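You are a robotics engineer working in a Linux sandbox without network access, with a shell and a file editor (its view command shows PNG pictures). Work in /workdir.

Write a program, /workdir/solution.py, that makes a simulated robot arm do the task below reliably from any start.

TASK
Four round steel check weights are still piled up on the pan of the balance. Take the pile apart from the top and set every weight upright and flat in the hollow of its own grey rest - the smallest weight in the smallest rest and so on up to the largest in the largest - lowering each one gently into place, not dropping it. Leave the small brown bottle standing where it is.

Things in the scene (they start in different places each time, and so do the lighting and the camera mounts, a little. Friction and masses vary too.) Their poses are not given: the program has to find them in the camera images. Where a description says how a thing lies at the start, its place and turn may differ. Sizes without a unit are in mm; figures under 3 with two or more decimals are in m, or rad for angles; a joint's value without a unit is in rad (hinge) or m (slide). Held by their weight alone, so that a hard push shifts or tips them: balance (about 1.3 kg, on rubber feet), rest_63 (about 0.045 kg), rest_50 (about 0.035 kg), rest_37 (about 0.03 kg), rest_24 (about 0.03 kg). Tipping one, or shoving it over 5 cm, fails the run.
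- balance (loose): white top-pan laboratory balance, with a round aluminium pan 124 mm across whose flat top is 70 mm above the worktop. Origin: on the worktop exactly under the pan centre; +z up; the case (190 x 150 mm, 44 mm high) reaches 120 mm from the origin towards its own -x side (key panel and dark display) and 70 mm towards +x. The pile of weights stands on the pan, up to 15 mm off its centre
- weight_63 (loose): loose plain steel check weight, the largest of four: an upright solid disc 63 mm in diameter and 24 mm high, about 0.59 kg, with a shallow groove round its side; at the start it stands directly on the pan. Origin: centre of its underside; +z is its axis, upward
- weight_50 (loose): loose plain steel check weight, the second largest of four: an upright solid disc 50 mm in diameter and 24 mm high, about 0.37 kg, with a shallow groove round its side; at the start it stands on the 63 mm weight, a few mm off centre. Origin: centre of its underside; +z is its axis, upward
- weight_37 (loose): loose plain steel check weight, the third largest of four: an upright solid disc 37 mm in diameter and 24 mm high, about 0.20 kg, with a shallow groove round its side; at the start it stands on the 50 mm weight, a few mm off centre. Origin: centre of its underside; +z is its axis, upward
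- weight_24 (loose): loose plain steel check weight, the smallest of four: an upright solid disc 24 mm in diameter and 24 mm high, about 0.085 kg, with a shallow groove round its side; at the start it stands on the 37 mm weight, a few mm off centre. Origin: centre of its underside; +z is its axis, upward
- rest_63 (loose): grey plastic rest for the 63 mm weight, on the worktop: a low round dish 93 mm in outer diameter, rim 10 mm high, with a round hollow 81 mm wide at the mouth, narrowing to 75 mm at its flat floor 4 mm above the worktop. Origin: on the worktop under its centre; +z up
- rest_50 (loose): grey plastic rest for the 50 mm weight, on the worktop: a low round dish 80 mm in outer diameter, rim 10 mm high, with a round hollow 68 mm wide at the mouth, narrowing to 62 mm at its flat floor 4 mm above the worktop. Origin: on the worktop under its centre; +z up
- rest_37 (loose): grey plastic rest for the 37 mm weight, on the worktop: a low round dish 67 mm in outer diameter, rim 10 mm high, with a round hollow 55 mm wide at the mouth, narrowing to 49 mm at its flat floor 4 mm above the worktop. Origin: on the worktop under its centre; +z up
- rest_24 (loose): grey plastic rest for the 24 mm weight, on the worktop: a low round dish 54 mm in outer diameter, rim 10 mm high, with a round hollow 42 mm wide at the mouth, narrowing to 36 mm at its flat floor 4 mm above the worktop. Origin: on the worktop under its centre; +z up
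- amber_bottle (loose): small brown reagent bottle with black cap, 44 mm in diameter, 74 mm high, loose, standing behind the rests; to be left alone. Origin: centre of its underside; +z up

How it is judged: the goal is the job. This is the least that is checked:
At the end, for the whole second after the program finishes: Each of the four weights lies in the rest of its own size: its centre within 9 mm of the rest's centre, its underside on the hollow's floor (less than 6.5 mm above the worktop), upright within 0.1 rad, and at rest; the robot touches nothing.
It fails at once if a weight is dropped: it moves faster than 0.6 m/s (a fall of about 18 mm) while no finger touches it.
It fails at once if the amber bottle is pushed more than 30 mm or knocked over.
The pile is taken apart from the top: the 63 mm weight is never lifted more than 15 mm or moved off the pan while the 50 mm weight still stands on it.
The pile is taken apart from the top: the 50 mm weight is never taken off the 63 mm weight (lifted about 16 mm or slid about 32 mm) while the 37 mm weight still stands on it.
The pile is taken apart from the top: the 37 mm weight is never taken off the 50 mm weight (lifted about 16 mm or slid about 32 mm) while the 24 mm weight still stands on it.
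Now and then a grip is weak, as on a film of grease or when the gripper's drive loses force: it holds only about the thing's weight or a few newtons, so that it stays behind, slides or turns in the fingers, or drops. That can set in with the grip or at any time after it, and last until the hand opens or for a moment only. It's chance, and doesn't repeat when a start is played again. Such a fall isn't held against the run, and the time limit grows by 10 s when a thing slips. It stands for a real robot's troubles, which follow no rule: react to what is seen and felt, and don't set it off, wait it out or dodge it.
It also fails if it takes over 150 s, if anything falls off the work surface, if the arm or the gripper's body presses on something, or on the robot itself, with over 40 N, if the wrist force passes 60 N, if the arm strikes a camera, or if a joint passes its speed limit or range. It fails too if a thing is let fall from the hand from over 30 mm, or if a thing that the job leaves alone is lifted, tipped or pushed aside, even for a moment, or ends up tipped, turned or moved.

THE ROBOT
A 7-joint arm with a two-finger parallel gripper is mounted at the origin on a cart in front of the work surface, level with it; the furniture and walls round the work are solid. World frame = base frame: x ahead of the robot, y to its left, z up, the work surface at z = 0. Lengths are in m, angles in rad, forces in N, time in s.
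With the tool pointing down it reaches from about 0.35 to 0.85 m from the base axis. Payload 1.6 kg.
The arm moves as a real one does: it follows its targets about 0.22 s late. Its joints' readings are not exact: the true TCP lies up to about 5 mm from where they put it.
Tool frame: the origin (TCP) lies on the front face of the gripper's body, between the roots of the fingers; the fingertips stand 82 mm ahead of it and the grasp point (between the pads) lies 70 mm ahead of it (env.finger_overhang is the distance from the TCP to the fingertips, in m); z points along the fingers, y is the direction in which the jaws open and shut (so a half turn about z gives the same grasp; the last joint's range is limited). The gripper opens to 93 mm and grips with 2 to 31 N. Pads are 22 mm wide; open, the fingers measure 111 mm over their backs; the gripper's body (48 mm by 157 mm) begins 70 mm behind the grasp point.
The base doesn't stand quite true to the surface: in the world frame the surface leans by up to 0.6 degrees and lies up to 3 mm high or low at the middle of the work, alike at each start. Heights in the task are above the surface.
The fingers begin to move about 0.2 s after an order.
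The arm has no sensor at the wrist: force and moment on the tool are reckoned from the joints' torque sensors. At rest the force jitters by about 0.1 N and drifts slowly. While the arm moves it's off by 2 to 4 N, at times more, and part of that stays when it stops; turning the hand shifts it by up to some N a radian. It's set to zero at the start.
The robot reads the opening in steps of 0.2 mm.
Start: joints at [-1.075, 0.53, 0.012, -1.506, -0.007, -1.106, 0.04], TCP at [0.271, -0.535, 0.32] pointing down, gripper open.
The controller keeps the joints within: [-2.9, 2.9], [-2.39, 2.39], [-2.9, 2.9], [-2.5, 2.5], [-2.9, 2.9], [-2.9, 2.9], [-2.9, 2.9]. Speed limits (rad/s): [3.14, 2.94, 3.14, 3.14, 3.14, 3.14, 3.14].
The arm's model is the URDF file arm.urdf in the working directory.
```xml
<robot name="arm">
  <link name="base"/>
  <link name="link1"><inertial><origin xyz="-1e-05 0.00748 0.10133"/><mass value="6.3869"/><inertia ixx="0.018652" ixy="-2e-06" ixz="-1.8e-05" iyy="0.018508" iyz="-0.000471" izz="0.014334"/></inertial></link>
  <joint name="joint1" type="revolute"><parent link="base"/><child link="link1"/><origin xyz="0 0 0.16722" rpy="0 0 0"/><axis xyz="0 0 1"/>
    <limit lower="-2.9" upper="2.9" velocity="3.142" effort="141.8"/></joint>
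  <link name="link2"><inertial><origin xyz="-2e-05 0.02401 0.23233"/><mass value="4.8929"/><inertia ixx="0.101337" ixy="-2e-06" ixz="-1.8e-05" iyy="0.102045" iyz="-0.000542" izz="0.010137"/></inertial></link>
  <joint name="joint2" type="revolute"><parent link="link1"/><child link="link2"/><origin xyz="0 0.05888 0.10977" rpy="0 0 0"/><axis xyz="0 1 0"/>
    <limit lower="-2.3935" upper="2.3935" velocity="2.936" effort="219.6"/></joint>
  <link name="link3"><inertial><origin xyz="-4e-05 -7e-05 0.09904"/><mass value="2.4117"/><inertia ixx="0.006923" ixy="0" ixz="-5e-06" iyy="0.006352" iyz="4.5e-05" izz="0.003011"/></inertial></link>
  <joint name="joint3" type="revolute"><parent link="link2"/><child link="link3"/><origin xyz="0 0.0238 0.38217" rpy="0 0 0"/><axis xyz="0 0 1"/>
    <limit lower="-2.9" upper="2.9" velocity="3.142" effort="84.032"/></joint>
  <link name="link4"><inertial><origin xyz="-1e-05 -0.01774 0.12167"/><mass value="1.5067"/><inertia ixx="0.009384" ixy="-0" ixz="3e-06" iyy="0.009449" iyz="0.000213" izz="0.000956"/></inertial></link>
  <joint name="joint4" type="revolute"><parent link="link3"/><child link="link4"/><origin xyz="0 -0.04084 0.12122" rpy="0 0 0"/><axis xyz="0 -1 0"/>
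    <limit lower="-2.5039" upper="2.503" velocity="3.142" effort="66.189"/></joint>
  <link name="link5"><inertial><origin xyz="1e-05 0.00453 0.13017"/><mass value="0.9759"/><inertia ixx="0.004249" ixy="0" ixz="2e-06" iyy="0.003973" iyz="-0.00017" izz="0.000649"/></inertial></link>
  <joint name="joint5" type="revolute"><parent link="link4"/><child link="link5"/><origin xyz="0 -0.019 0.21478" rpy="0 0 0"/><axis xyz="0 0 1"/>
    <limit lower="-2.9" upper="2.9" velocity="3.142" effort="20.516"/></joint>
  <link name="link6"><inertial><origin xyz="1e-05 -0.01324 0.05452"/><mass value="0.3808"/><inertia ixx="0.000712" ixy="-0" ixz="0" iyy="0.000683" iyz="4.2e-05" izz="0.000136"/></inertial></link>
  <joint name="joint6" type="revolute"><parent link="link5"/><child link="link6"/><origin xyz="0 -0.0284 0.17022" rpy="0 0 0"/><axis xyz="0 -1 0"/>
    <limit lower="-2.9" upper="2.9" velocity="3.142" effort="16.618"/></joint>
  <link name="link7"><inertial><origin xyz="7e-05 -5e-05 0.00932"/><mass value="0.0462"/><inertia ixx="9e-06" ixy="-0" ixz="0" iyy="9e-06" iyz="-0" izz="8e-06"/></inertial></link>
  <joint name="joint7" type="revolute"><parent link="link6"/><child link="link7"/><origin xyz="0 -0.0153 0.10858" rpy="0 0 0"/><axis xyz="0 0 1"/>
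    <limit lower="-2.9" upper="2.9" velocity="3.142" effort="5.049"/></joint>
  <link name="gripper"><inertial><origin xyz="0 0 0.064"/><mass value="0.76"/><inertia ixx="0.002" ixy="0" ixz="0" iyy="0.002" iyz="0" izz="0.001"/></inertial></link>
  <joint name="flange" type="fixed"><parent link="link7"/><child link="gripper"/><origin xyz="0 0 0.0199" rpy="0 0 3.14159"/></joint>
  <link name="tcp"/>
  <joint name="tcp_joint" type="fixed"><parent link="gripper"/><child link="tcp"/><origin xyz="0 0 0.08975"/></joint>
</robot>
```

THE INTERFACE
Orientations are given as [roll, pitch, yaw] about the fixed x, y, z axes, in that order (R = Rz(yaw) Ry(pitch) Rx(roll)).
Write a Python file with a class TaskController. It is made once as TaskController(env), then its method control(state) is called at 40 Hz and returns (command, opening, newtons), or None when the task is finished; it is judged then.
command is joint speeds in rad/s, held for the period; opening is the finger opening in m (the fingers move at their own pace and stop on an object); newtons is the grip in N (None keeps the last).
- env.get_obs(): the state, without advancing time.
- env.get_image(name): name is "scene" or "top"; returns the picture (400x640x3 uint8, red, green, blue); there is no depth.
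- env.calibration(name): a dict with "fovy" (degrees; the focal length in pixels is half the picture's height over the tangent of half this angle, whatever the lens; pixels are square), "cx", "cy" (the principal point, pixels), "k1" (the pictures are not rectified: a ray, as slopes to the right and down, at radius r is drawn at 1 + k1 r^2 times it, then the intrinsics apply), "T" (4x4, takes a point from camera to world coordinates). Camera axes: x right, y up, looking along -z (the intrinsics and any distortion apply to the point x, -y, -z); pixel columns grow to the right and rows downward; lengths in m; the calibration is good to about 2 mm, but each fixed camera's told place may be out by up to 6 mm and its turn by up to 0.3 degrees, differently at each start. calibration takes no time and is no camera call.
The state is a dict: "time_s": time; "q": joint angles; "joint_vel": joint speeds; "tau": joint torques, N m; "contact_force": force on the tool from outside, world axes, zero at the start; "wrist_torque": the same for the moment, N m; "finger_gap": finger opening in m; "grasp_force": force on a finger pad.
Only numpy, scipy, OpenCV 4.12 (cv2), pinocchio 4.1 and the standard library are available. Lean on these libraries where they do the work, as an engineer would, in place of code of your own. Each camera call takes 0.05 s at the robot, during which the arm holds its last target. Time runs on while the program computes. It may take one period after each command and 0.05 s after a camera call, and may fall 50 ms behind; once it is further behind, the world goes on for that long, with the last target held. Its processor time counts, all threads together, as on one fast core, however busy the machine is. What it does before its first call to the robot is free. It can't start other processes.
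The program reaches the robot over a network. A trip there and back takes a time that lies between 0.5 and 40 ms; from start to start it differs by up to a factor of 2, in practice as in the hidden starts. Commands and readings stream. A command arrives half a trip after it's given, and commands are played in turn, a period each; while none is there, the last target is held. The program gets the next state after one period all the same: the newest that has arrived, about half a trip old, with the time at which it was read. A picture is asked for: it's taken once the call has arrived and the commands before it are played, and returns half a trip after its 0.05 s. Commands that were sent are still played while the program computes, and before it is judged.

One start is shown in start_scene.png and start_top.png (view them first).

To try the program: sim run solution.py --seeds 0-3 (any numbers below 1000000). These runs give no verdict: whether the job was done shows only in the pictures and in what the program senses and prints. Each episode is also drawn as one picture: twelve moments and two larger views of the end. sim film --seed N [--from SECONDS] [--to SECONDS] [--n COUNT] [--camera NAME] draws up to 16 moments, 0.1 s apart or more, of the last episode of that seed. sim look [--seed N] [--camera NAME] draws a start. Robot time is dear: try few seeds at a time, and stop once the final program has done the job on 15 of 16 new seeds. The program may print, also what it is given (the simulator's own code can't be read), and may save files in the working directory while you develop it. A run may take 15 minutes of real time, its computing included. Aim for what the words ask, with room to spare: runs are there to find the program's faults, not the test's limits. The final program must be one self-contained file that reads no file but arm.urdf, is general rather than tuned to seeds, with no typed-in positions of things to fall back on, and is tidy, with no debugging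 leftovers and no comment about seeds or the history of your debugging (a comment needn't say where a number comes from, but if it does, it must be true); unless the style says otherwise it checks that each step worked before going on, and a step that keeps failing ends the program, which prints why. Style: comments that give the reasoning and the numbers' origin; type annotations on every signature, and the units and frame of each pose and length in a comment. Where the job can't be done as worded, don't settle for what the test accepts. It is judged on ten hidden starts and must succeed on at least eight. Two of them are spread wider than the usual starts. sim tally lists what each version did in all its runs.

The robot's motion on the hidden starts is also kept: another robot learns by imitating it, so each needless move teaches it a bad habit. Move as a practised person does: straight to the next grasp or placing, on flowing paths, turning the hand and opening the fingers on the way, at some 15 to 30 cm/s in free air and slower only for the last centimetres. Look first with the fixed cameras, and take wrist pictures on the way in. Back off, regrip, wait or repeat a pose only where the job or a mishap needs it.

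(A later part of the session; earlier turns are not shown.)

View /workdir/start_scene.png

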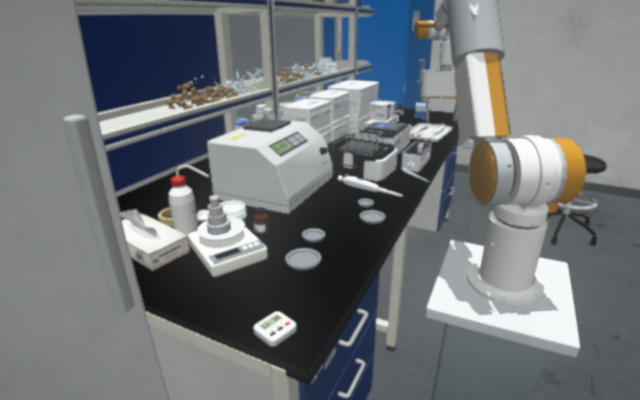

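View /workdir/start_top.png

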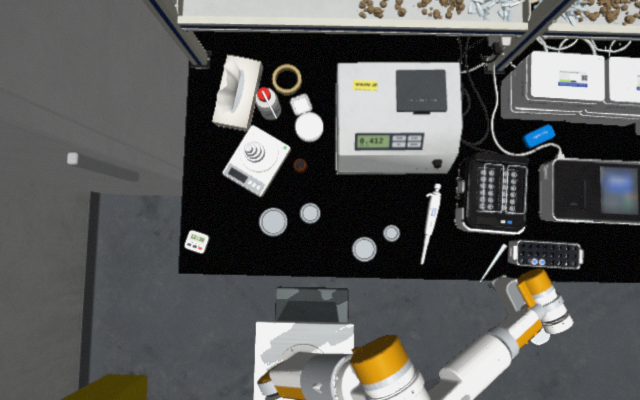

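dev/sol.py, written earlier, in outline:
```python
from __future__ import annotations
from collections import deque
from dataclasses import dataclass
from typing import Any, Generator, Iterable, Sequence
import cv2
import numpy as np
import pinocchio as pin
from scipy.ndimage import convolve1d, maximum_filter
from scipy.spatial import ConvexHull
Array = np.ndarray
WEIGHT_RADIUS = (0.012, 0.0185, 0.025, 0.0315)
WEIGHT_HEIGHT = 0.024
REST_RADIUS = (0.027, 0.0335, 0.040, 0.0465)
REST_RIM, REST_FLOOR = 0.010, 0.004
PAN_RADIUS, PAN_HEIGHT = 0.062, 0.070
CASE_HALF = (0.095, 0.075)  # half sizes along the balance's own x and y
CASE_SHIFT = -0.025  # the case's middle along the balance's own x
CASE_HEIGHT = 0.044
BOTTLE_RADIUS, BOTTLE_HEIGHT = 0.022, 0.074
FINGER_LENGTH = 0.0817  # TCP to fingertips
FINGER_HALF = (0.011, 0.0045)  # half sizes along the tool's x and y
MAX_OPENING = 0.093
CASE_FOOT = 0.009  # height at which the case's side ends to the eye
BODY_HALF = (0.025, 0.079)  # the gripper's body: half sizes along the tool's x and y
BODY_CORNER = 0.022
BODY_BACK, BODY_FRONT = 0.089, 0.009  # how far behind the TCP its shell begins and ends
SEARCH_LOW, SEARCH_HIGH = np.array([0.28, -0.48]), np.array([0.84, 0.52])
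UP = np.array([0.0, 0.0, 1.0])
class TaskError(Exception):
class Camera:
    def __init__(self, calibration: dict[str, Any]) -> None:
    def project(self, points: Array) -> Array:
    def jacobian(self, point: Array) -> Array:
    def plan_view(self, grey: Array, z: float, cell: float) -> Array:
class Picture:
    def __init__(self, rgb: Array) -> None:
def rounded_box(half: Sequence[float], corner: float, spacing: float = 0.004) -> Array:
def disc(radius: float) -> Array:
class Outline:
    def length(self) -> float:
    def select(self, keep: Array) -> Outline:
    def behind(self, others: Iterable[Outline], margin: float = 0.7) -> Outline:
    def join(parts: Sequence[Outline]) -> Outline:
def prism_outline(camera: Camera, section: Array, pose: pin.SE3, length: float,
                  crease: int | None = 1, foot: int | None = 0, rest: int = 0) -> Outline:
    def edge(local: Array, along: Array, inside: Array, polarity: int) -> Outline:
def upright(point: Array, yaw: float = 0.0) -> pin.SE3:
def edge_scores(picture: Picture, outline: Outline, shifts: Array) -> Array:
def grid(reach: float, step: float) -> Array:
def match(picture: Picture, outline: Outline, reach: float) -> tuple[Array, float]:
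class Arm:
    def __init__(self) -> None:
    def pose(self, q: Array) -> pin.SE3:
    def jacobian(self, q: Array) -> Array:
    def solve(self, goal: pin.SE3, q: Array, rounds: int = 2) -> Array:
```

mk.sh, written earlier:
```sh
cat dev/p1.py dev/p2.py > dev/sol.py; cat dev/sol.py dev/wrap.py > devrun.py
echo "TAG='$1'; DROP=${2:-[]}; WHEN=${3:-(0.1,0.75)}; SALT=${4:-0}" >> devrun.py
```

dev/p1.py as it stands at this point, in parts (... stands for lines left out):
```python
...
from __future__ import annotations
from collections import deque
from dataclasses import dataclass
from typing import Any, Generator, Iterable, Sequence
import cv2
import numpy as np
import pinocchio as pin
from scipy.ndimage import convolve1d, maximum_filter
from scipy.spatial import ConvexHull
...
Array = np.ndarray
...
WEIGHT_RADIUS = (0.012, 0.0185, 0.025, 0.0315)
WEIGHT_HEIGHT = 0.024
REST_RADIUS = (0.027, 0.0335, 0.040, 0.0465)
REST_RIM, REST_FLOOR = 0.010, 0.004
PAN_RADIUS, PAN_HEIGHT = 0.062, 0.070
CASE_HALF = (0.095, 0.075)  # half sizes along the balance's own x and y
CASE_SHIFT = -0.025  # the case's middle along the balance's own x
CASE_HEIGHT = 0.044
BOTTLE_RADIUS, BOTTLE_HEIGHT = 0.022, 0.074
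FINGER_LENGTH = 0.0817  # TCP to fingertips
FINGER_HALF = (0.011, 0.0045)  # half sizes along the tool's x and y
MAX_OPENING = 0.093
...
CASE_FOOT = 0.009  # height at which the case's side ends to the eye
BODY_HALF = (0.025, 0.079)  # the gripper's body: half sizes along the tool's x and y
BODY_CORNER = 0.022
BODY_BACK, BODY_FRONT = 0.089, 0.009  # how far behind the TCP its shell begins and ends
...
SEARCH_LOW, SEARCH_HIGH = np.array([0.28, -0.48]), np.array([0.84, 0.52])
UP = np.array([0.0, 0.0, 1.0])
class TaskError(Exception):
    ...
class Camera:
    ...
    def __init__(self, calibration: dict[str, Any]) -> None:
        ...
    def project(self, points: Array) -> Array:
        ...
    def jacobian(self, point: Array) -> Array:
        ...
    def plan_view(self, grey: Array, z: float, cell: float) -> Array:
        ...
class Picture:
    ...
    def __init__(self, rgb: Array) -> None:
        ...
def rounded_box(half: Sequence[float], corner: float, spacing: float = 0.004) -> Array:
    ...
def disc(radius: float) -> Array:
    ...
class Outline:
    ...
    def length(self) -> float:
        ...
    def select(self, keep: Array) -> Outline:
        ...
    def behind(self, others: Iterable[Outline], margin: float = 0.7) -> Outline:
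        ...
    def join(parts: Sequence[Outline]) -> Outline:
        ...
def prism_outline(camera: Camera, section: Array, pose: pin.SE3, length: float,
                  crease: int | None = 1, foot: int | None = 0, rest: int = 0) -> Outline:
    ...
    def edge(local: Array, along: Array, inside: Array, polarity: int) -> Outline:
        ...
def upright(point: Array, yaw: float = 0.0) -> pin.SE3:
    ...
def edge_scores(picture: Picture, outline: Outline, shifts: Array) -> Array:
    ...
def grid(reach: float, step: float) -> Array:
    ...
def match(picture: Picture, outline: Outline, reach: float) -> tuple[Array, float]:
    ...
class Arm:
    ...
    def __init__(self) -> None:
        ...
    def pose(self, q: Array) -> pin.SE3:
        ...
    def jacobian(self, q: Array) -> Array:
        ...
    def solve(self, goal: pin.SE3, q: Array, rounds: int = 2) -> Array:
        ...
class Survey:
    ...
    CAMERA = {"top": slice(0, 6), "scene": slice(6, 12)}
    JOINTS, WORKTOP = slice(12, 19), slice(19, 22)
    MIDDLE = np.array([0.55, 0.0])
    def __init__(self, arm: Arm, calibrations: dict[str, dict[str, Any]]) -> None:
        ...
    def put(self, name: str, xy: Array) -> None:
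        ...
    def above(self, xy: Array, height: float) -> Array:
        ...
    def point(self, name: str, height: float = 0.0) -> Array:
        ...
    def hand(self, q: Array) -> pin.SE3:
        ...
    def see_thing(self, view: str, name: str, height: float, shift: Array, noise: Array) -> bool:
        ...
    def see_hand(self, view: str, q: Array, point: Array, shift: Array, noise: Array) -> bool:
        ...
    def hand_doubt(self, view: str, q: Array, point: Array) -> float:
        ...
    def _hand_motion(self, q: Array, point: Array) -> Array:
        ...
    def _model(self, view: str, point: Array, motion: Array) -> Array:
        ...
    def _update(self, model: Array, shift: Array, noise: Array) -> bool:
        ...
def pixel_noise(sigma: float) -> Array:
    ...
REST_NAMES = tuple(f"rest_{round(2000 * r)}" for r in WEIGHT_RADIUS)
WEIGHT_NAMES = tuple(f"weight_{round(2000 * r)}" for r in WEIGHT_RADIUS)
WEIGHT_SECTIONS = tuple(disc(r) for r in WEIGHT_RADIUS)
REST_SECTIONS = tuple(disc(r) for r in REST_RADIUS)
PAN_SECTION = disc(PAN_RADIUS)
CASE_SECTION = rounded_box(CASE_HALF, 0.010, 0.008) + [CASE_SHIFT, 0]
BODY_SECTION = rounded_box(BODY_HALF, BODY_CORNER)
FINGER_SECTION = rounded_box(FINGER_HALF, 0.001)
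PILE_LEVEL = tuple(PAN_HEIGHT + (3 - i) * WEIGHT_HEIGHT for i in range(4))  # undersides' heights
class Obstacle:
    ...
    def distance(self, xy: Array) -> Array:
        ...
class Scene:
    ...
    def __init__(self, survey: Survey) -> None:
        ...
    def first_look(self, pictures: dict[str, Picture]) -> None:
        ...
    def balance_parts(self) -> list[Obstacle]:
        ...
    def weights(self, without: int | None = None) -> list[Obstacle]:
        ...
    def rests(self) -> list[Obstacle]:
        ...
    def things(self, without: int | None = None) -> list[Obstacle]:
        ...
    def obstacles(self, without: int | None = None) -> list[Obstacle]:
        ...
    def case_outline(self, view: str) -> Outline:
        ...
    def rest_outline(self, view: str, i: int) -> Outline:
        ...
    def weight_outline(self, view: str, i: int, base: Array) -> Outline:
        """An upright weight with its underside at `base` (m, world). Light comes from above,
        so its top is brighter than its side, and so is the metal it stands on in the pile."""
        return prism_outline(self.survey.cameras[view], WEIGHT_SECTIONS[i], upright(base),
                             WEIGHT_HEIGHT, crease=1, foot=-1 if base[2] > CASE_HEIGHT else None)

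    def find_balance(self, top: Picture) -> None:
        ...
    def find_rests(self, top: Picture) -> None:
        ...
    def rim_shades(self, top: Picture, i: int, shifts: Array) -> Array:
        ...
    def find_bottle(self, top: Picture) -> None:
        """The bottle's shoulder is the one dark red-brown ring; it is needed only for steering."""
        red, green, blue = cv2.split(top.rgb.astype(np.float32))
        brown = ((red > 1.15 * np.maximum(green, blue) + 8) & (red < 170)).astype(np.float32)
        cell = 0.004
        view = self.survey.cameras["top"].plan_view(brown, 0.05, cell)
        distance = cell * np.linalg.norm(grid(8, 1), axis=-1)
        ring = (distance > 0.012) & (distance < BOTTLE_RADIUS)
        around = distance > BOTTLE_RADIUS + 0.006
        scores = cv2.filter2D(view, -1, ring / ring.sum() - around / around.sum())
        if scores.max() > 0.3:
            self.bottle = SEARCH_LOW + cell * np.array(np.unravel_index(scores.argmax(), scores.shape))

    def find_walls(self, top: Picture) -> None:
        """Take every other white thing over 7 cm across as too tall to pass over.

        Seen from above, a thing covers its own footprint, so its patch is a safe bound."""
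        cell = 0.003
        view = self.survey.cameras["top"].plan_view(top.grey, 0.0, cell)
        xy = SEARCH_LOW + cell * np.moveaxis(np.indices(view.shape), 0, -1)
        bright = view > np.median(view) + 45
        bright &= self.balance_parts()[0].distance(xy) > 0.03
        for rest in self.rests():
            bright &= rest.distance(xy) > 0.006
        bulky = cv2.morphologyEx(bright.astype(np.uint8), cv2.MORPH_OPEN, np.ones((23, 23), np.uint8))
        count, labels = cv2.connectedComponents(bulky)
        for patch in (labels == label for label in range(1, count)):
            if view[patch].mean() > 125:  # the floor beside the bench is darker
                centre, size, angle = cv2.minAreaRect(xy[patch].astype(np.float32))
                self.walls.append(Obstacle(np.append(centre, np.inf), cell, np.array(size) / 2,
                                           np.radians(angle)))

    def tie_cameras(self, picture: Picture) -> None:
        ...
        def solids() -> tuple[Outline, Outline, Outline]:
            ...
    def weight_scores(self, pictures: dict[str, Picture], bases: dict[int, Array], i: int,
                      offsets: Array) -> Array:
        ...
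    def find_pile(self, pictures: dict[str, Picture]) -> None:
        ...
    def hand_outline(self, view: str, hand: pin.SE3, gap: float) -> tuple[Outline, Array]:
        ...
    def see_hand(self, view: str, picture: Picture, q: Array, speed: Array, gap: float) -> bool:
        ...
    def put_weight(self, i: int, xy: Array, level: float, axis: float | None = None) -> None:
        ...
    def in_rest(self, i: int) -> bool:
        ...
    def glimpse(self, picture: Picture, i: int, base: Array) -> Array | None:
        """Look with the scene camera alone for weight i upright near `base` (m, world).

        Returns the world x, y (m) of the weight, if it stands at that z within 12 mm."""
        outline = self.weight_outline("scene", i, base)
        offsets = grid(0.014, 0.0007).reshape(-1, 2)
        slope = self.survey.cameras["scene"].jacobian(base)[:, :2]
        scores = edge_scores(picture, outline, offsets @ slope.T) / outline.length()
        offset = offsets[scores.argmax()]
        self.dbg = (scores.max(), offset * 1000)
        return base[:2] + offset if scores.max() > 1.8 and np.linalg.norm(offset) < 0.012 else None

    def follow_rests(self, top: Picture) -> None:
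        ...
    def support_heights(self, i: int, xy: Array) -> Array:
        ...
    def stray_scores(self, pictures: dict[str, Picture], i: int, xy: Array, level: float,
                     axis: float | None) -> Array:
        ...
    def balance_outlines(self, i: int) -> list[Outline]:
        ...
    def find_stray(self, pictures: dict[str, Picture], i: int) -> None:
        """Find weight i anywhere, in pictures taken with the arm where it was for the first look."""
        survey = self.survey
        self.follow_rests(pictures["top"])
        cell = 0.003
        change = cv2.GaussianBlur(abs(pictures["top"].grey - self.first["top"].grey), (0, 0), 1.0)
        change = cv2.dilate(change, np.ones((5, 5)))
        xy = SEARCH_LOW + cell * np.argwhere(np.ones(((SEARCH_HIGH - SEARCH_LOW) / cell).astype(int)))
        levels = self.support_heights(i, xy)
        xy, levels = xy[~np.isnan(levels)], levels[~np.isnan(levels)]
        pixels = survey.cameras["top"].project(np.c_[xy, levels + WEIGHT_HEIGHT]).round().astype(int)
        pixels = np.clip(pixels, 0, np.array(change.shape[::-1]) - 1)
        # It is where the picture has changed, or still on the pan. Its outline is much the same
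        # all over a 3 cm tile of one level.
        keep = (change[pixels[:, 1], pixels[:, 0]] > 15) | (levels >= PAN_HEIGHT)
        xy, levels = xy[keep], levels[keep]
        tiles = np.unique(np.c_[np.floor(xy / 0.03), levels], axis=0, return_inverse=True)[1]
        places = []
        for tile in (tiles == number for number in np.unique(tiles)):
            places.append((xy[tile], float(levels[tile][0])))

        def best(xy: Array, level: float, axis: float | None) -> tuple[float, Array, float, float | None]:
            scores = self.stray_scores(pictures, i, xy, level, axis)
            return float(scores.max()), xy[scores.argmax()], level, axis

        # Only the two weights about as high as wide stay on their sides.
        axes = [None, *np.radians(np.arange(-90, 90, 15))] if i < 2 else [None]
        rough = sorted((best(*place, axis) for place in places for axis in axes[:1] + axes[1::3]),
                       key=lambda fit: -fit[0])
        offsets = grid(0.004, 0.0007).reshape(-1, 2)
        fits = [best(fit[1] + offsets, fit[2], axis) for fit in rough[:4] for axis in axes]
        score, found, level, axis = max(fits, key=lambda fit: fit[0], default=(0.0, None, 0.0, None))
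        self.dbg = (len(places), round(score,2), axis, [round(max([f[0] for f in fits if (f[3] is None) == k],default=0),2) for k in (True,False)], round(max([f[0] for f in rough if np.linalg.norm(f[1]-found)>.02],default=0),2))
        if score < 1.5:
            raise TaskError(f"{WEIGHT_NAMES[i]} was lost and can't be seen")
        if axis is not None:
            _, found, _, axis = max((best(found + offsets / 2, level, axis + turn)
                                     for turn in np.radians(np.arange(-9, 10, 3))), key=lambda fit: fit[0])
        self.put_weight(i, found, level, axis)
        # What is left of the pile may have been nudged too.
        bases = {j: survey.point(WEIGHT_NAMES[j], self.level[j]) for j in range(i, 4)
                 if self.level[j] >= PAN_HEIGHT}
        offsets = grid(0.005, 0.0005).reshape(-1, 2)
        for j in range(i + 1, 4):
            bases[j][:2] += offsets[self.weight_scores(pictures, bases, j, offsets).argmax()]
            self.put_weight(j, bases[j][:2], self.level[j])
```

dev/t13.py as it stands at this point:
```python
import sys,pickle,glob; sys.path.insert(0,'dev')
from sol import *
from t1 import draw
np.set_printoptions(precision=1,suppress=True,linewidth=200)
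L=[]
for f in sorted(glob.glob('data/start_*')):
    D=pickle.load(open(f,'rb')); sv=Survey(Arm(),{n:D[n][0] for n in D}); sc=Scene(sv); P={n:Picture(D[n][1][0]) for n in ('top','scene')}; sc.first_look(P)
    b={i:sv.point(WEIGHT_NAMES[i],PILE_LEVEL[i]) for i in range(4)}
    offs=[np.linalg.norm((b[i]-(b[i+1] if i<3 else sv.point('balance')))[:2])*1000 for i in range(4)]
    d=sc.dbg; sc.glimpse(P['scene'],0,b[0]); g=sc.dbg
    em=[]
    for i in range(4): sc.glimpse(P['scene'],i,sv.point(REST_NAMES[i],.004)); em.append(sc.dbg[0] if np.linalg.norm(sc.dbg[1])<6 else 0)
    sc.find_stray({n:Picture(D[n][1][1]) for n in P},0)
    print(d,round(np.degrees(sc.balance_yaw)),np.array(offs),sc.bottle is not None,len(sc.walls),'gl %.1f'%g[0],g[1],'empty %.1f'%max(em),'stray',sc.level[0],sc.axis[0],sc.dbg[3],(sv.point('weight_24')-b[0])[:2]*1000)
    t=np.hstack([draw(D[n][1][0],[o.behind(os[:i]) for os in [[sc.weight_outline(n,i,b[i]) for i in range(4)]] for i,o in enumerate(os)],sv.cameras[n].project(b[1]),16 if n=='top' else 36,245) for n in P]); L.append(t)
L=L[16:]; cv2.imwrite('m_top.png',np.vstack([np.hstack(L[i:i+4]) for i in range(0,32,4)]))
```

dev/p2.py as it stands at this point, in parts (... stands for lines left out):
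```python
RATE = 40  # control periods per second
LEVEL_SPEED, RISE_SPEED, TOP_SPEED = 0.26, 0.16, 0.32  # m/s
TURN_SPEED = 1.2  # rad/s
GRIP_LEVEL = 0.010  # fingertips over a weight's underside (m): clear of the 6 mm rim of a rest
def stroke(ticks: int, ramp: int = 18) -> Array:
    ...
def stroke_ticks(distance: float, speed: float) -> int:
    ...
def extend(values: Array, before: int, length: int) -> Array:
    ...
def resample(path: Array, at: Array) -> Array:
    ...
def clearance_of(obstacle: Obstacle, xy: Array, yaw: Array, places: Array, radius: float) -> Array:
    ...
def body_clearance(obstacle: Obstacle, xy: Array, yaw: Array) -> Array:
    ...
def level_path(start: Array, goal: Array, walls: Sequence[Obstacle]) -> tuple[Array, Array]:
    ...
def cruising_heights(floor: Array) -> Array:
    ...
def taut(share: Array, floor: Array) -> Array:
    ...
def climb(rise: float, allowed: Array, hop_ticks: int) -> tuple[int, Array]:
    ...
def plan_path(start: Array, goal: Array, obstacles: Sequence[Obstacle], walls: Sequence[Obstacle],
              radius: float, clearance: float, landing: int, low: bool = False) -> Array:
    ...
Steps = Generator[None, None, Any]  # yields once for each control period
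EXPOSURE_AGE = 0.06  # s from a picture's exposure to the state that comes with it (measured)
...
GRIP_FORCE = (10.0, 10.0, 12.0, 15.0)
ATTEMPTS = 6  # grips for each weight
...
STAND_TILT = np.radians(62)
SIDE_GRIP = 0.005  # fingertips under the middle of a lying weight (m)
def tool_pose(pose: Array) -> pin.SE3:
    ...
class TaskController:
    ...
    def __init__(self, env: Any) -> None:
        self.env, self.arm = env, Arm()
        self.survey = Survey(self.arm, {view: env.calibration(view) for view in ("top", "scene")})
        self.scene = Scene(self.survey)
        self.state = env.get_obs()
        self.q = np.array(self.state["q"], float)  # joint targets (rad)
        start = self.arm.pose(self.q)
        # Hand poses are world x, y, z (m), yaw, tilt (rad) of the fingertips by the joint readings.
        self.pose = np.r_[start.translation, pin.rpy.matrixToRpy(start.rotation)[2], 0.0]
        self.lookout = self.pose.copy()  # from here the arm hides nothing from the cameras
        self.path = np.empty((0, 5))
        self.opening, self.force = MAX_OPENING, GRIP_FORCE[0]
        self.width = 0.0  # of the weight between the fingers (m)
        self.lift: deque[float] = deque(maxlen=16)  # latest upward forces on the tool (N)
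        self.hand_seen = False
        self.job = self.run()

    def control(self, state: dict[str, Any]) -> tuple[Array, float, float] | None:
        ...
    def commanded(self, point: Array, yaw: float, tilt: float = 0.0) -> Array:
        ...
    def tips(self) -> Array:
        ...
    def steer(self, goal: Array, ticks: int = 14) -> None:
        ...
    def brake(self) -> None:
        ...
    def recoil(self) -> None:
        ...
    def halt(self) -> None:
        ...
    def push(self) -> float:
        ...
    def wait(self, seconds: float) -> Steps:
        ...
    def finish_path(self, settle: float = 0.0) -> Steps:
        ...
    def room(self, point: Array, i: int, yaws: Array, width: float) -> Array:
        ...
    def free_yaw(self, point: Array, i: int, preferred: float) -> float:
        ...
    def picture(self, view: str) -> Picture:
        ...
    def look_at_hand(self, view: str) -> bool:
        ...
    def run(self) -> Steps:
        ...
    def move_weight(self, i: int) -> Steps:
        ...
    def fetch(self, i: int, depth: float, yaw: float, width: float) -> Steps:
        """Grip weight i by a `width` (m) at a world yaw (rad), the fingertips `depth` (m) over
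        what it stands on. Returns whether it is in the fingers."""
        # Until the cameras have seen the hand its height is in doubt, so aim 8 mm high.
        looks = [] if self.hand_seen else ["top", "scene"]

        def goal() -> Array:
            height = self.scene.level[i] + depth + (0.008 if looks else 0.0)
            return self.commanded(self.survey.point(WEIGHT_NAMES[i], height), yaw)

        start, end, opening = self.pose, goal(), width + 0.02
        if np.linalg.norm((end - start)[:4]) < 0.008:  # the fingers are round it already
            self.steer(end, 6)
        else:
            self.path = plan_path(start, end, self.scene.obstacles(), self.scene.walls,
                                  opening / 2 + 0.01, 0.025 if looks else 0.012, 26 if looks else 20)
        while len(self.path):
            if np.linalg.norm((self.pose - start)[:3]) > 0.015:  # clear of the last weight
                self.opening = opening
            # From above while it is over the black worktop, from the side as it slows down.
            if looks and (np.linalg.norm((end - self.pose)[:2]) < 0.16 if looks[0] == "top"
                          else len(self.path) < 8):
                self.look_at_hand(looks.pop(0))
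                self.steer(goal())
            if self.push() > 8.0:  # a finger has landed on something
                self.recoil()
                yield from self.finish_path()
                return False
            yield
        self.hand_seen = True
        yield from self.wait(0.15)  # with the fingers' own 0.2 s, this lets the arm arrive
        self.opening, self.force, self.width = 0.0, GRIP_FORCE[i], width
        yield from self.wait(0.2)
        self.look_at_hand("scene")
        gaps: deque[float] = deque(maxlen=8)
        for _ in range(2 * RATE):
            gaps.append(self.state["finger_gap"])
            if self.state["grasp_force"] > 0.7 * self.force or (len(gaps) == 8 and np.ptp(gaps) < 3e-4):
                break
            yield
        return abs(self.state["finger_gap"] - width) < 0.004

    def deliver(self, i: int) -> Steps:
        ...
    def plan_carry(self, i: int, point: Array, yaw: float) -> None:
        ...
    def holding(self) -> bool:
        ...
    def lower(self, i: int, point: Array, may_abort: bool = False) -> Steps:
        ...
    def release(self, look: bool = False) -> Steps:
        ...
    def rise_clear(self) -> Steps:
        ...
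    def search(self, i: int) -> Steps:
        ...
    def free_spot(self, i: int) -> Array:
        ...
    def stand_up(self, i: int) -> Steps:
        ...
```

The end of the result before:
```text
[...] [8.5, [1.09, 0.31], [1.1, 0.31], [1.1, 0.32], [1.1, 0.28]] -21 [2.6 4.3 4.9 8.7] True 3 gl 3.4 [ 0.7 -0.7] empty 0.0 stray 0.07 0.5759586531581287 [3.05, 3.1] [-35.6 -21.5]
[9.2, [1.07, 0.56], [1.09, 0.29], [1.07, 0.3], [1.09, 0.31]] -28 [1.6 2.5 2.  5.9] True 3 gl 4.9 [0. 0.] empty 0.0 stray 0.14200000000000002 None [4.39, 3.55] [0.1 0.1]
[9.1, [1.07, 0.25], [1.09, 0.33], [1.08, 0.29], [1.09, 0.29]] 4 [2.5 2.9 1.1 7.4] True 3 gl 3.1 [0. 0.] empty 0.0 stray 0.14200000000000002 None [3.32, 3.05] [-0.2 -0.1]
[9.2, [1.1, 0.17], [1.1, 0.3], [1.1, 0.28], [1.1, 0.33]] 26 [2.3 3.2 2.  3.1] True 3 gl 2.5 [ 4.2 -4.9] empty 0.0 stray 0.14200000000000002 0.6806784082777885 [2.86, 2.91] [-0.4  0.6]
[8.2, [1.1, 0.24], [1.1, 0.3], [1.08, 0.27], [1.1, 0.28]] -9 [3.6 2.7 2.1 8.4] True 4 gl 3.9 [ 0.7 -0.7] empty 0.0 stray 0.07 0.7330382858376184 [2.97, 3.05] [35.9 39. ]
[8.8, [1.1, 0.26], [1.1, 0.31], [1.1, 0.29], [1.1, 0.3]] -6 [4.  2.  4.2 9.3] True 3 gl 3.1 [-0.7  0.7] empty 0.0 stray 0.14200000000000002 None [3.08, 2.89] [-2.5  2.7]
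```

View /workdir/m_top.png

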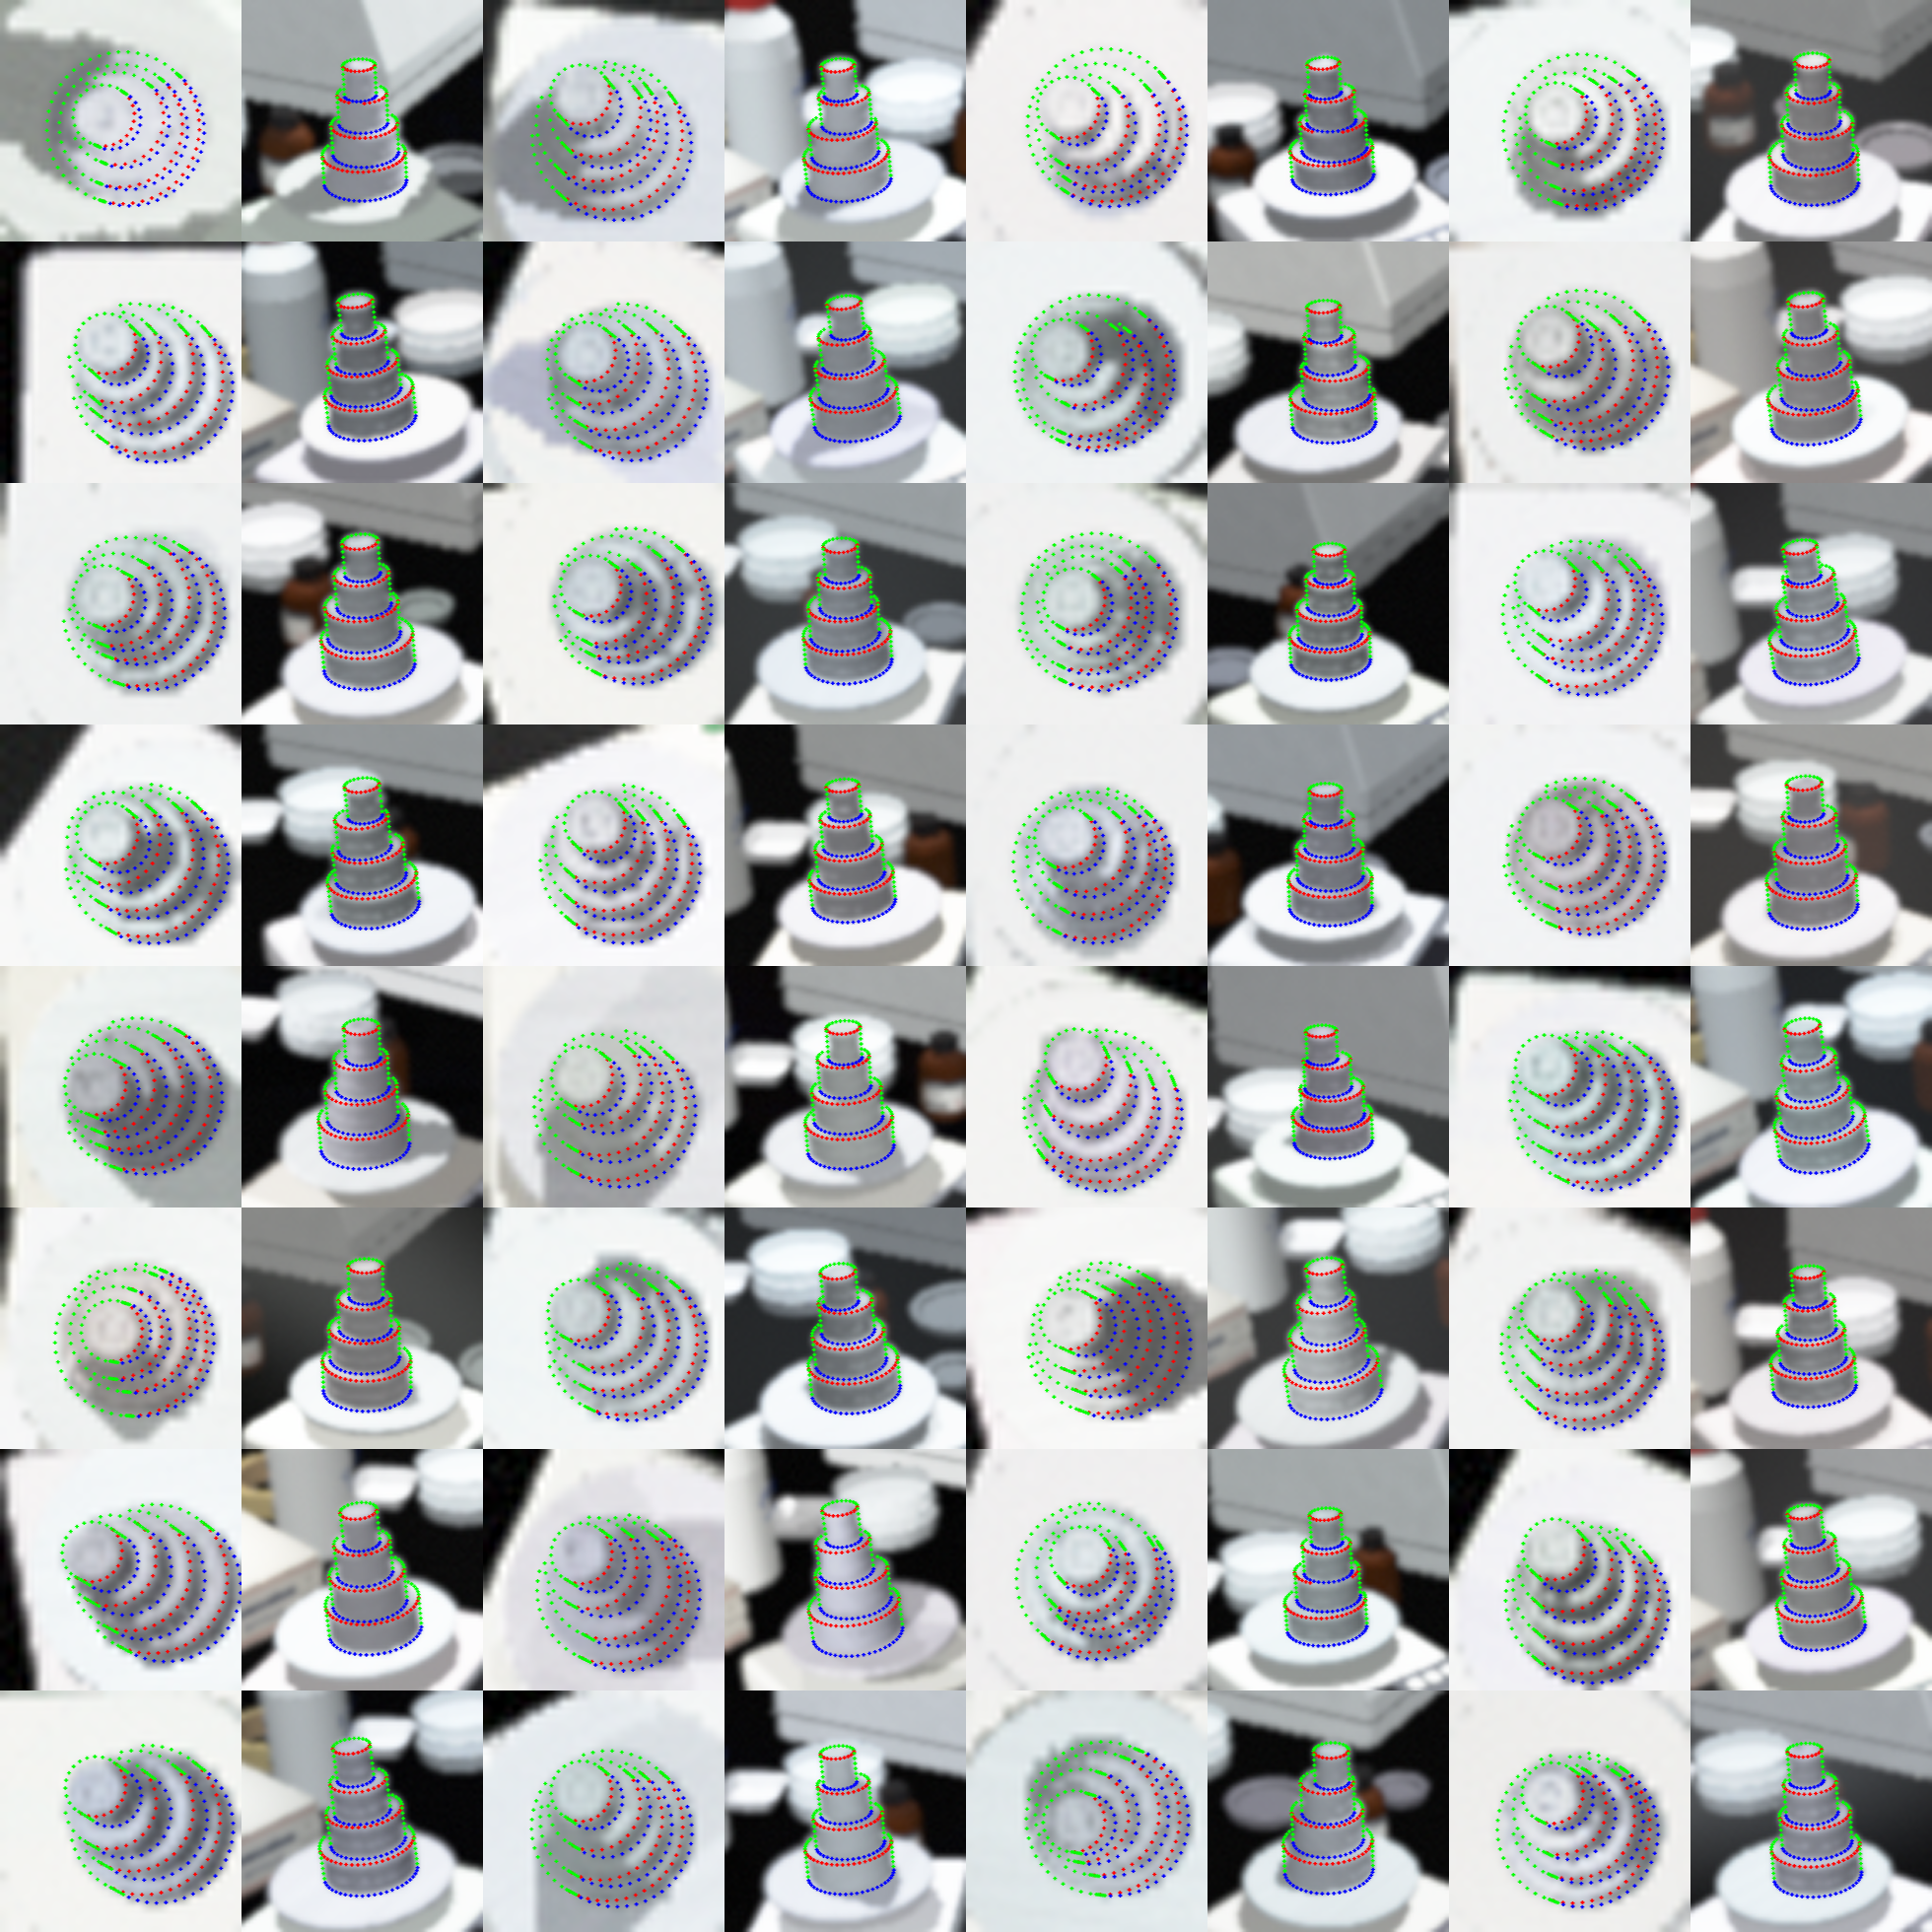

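```bash
cd /workdir; python3 - <<'E'
s=open('dev/p1.py').read()
s=s.replace('''        offset = offsets[scores.argmax()]
        self.dbg = (scores.max(), offset * 1000)
''','''        # One view says little about distance, so a small move is preferred: 6 mm costs 0.4.
        offset = offsets[(scores - 0.4 * (offsets**2).sum(1) / 0.006**2).argmax()]
        self.dbg = (scores.max(), offset * 1000)
''') if 0 else s
s=s.replace('''        # It is where the picture has changed, or still on the pan. Its outline is much the same
        # all over a 3 cm tile of one level.
        keep = (change[pixels[:, 1], pixels[:, 0]] > 15) | (levels >= PAN_HEIGHT)
''','''        # It is where the picture has changed, or still on the pile. Its outline is much the same
        # all over a 3 cm tile of one level.
        keep = (change[pixels[:, 1], pixels[:, 0]] > 12) | (levels > PILE_LEVEL[i] - 0.001)
''')
s=s.replace('''            return float(scores.max()), xy''','''            if axis is not None and level > 0:  # rims and steps can pass for a lying weight
                scores *= 0.8 if level >= CASE_HEIGHT else 1.0
            return float(scores.max()), xy''').replace('''            if axis is not None and level > 0:  # rims and steps can pass for a lying weight
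                scores *= 0.8 if level >= CASE_HEIGHT else 1.0
''','''            if axis is not None and level >= CASE_HEIGHT:
                scores *= 0.8  # it would mostly roll off the balance, whose own edges mimic it
''')
open('dev/p1.py','w').write(s)
E
sh mk.sh e; OMP_NUM_THREADS=1 python3 dev/t13.py | grep -c "stray 0.142[0-9]* None"; OMP_NUM_THREADS=1 python3 dev/t10.py b | cut -c1-100 | sed 's/np.float64//g'
cat > dev/t14.py <<'E'
import sys,pickle,glob; sys.path.insert(0,'dev')
from sol import *
np.set_printoptions(precision=1,suppress=True,linewidth=200)
E=[]
for f in sorted(glob.glob(f'data/run_d*'))[1:]:
    R=pickle.load(open(f,'rb')); S=R['shots']; sv=Survey(Arm(),R['cal']); sc=Scene(sv); sc.first_look({s[0]:Picture(s[1]) for s in S[:2]})
    P={s[0]:Picture(s[1]) for s in S[-2:]}; sc.follow_rests(P['top'])
    for i in range(4):
        b=sv.point(REST_NAMES[i],.004); g=grid(.012,.0004).reshape(-1,2)
        o=sc.weight_outline('top',i,b); off=g[edge_scores(P['top'],o,g@sv.cameras['top'].jacobian(b)[:,:2].T).argmax()]
        sc.glimpse(P['scene'],i,b); E.append(np.r_[sc.dbg[1]-off*1000,sc.dbg[0],off*1000])
print(np.array(E),np.median(E,0))
for f in sorted(glob.glob('data/start_*')):
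    D=pickle.load(open(f,'rb')); sv=Survey(Arm(),{n:D[n][0] for n in D}); sc=Scene(sv); P={n:Picture(D[n][1][0]) for n in ('top','scene')}; sc.first_look(P)
    if len(sc.walls)!=3 or max(w.half.max() for w in sc.walls)>.21 or sc.bottle is None: print([(w.top[:2]*1000,w.half*1000) for w in sc.walls]); cv2.imwrite('z.png',cv2.resize(P['top'].rgb[80:300,160:480,::-1],None,fx=3,fy=3)) if sc.bottle is None else 0
E
python3 dev/t14.py
```

View /workdir/z.png

```text
48
b13480_0_0 0.45s 0.0 (16, 5.65, (-1.5707963267948966), [4.76, 5.65], 2.93) [0. 0. 0. 0.] [
b13480_1_1 0.52s 0.0 (27, 5.1, (1.3089969389957472), [3.57, 5.1], 2.62) [0. 0. 0. 0.] [0.7
b13480_2_2 0.16s 0.0 (39, 6.39, None, [6.39, 0], 2.14) [0. 0. 0. 0.] [1.1] [-0.3  0.1]
b13480_3_3 0.16s 0.0 (56, 6.52, None, [6.52, 0], 2.09) [0. 0. 0. 0.] [] [-0.7 -0.3]
b23777_0_0 0.38s 0.0 (13, 7.0, None, [7.0, 5.68], 2.58) [0. 0. 0. 0.] [0.7 0.  0. ] [-0.7 -0.2]
b23777_1_1 0.77s 0.0 (48, 6.43, (1.3089969389957472), [4.24, 6.43], 3.76) [0.1 7.1 2.2 0.1
b23777_2_2 0.17s 0.094 (49, 4.03, None, [4.03, 0], 2.91) [0.1 7.1 2.2 0.1] [0.6] [-1.2  0.2]
b23777_3_3 0.19s 0.0 (69, 7.47, None, [7.47, 0], 2.83) [0.1 5.  2.2 0.1] [] [-0.3 -0.7]
b33293_0_0 0.36s 0.0 (11, 6.17, (0.0), [5.81, 6.17], 2.95) [0. 0. 0. 0.] [0.7 0.  0. ] [-0
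b33293_1_1 0.47s 0.004 (23, 4.08, (0.7853981633974483), [3.94, 4.08], 4.28) [0. 0. 0. 0.] 
b33293_2_2 0.18s 0.0 (54, 7.83, None, [7.83, 0], 3.63) [33.   0.5  0.5  0.5] [1.4] [-0.  -0.1]
b33293_3_3 0.19s 0.0 (74, 7.57, None, [7.57, 0], 2.82) [33.   0.5  0.5  0.5] [] [-0.5 -0.3]
b86121_0_0 0.55s 0.0 (25, 5.86, (1.3089969389957472), [4.77, 5.86], 3.51) [0. 0. 0. 0.] [1
b86121_1_1 0.44s 0.0 (35, 5.94, None, [5.94, 3.88], 2.93) [0. 0. 0. 0.] [0.  0.5] [-0.1 -0.3]
b86121_2_2 0.20s 0.0 (65, 6.28, None, [6.28, 0], 3.03) [0. 0. 0. 0.] [0.5] [-0.7 -0.5]
b86121_3_3 0.20s 0.0 (78, 7.27, None, [7.27, 0], 2.52) [0. 0. 0. 0.] [] [-0.7 -0.2]
b97844_0_0 0.53s 0.0 (25, 6.11, None, [6.11, 5.79], 3.61) [6.4 0.1 0.1 0.1] [0.9 0.1 0.4] [-0.8 -0.1
b97844_1_1 0.75s 0.0 (50, 6.94, None, [6.94, 5.06], 3.65) [6.3 2.1 0.2 0.2] [1.6 0.4] [-0.2 -0.1]
b97844_2_2 0.25s 0.004 (83, 6.1, None, [6.1, 0], 2.2) [ 5.8  1.6 27.6  0.7] [0.2] [ 0.  -0.2]
b97844_3_3 0.22s 0.07 (88, 3.26, None, [3.26, 0], 2.07) [ 5.8  1.6 27.6  0.7] [] [-4.1 -0.7]
[[-1.4  2.6  5.2  0.   1.6]
 [-1.1  2.2  5.9  0.4 -0.8]
 [-1.4  5.   6.1  0.  -0.8]
 [-1.6  2.5  6.4  1.6 -0.4]
 [-0.6  0.3  4.8 -0.8  0.4]
 [-0.1  2.9  5.6 -2.  -0.8]
 [-0.3  0.5  5.8 -0.4  1.6]
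 [-1.   2.8  6.1 -0.4 -2.8]
 [-0.9  0.1  5.5  1.6 -0.8]
 [ 0.3  0.8  5.7 -2.4 -0.8]
 [-1.6  3.3  6.1 -1.2 -1.2]
 [-0.5  4.9  6.2 -1.6  0. ]
 [ 1.3 -0.5  5.1  0.8  1.2]
 [-1.7  2.8  5.4 -0.4  0. ]
 [-1.8  3.6  5.4  0.4 -0.8]
 [-1.8  2.6  6.   0.4 -1.2]
 [-2.2  2.6  4.7  0.8 -4. ]
 [-0.8  3.   5.4 -2.  -4.4]
 [-1.6  3.4  5.6 -1.2 -2. ]
 [-0.8  4.3  5.8 -2.  -0.8]
 [-0.7  0.1  4.6 -2.8  2. ]
 [-1.8  1.2  4.1  0.4 -1.2]
 [-2.   3.4  4.  -0.8  0.8]
 [-1.1  2.3  3.8  0.4  4. ]] [-1.1  2.6  5.5 -0.4 -0.8]
[(array([559., 468.]), array([ 51., 279.])), (array([ 739. , -286.5]), array([ 99. , 193.5])), (array([796. ,  -1.5]), array([37.5, 39. ])), (array([812.5, 259.5]), array([64.5, 25.5]))]
[(array([ 740.5, -285. ]), array([195. ,  97.5])), (array([796.,   3.]), array([42., 39.])), (array([814., 264.]), array([63., 24.]))]
[(array([697. , 469.5]), array([ 49.5, 141. ])), (array([ 740.5, -285. ]), array([195. ,  97.5])), (array([799. ,   1.5]), array([37.5, 39. ])), (array([814., 261.]), array([63., 24.]))]
```

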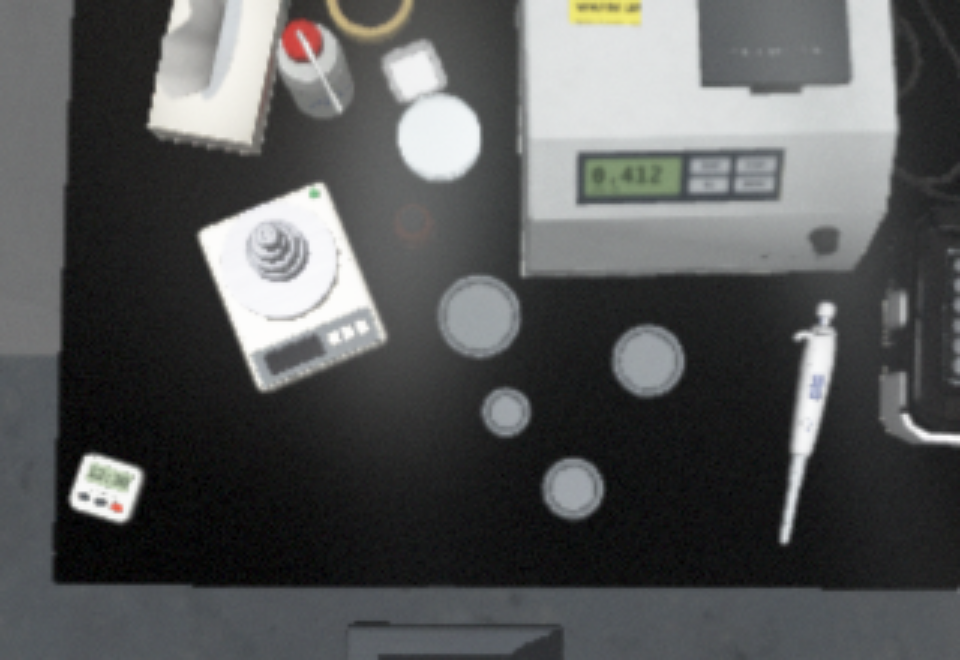

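```bash
cd /workdir; python3 - <<'E'
s=open('dev/p1.py').read()
s=s.replace('''        brown = ((red > 1.15 * np.maximum(green, blue) + 8) & (red < 170)).astype(np.float32)
''','''        brown = np.clip((red - np.maximum(green, blue)) / 15, 0, 1) * (red < 170)
''')
s=s.replace('''        bright = view > np.median(view) + 45
''','''        bright = view > np.median(view) + 45
        # Glare on the worktop is bright too, but no edge parts it from the black.
        edges = cv2.dilate(cv2.Canny(cv2.GaussianBlur(view, (0, 0), 1.0).astype(np.uint8), 20, 30), None)
        count, labels = cv2.connectedComponents(cv2.bitwise_not(edges), connectivity=4)
        dark_areas = np.bincount(labels[~bright], minlength=count)
        bright &= labels != 1 + dark_areas[1:].argmax()
''')
s=s.replace('''        return prism_outline(self.survey.cameras[view], WEIGHT_SECTIONS[i], upright(base),
                             WEIGHT_HEIGHT, crease=1, foot=-1 if base[2] > CASE_HEIGHT else None)
''','''        # Lower down only the top is matched, and alone it is seen about 1 mm low.
        foot, height = (-1, WEIGHT_HEIGHT) if base[2] > CASE_HEIGHT else (None, WEIGHT_HEIGHT - 0.001)
        return prism_outline(self.survey.cameras[view], WEIGHT_SECTIONS[i], upright(base), height,
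                             crease=1, foot=foot)
''')
s=s.replace("        if scores.max() > 0.3:\n","        self.dbg.append(round(float(scores.max()),2))\n        if scores.max() > 0.3:\n")
open('dev/p1.py','w').write(s)
s=open('dev/p2.py').read()
s=s.replace("self.hand_seen = False","self.hand_seen = False  # by both cameras")
s=s.replace('''                self.look_at_hand(looks.pop(0))
''','''                seen.append(self.look_at_hand(looks.pop(0)))
''').replace('''        looks = [] if self.hand_seen else ["top", "scene"]
''','''        looks = [] if self.hand_seen else ["top", "scene"]
        seen: list[bool] = []
''').replace("        self.hand_seen = True\n","        self.hand_seen = self.hand_seen or sum(seen) == 2\n")
open('dev/p2.py','w').write(s)
E
sh mk.sh e; cat > dev/t15.py <<'E'
import sys,pickle,glob; sys.path.insert(0,'dev')
from sol import *
np.set_printoptions(precision=0,suppress=True,linewidth=200)
for glare in (0,70):
  W=[];B=[];n=[];bad=0
  for k,f in enumerate(sorted(glob.glob('data/start_*'))):
    D=pickle.load(open(f,'rb')); sv=Survey(Arm(),{n:D[n][0] for n in D}); sc=Scene(sv); im=D['top'][1][0].astype(float)
    yy,xx=np.indices(im.shape[:2]); r=np.random.default_rng(k); g=glare*np.exp(-((xx-r.uniform(280,380))**2+(yy-r.uniform(160,230))**2)/2/40**2)[...,None]
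    im=np.clip(im+g*np.where(im.max(2,keepdims=True)<100,1,.2),0,255).astype('uint8')
    try: sc.first_look({'top':Picture(im),'scene':Picture(D['scene'][1][0])})
    except TaskError as e: print(e,sc.dbg); continue
    w=max((w for w in sc.walls if w.top[1]<0),key=lambda w:np.prod(w.half)); W.append([w.distance(np.array([.5,-.25]))*1000,w.distance(np.array([.7,.1]))*1000]); B.append([sc.dbg[-1]*100,*(sc.bottle*1000 if sc.bottle is not None else (700,50))]); n.append(len(sc.walls))
  print(np.min(W,0),np.max(W,0),np.min(B,0),np.max(B,0),np.bincount(n))
E
python3 dev/t15.py
```

```text
[131. 178.] [146. 199.] [ 35. 556. -76.] [ 89. 756. 168.] [ 0  0  0 46  2]
Traceback (most recent call last):
  File "/workdir/dev/t15.py", line 12, in <module>
    w=max((w for w in sc.walls if w.top[1]<0),key=lambda w:np.prod(w.half)); W.append([w.distance(np.array([.5,-.25]))*1000,w.distance(np.array([.7,.1]))*1000]); B.append([sc.dbg[-1]*100,*(sc.bottle*1000 if sc.bottle is not None else (700,50))]); n.append(len(sc.walls))
ValueError: max() iterable argument is empty
```

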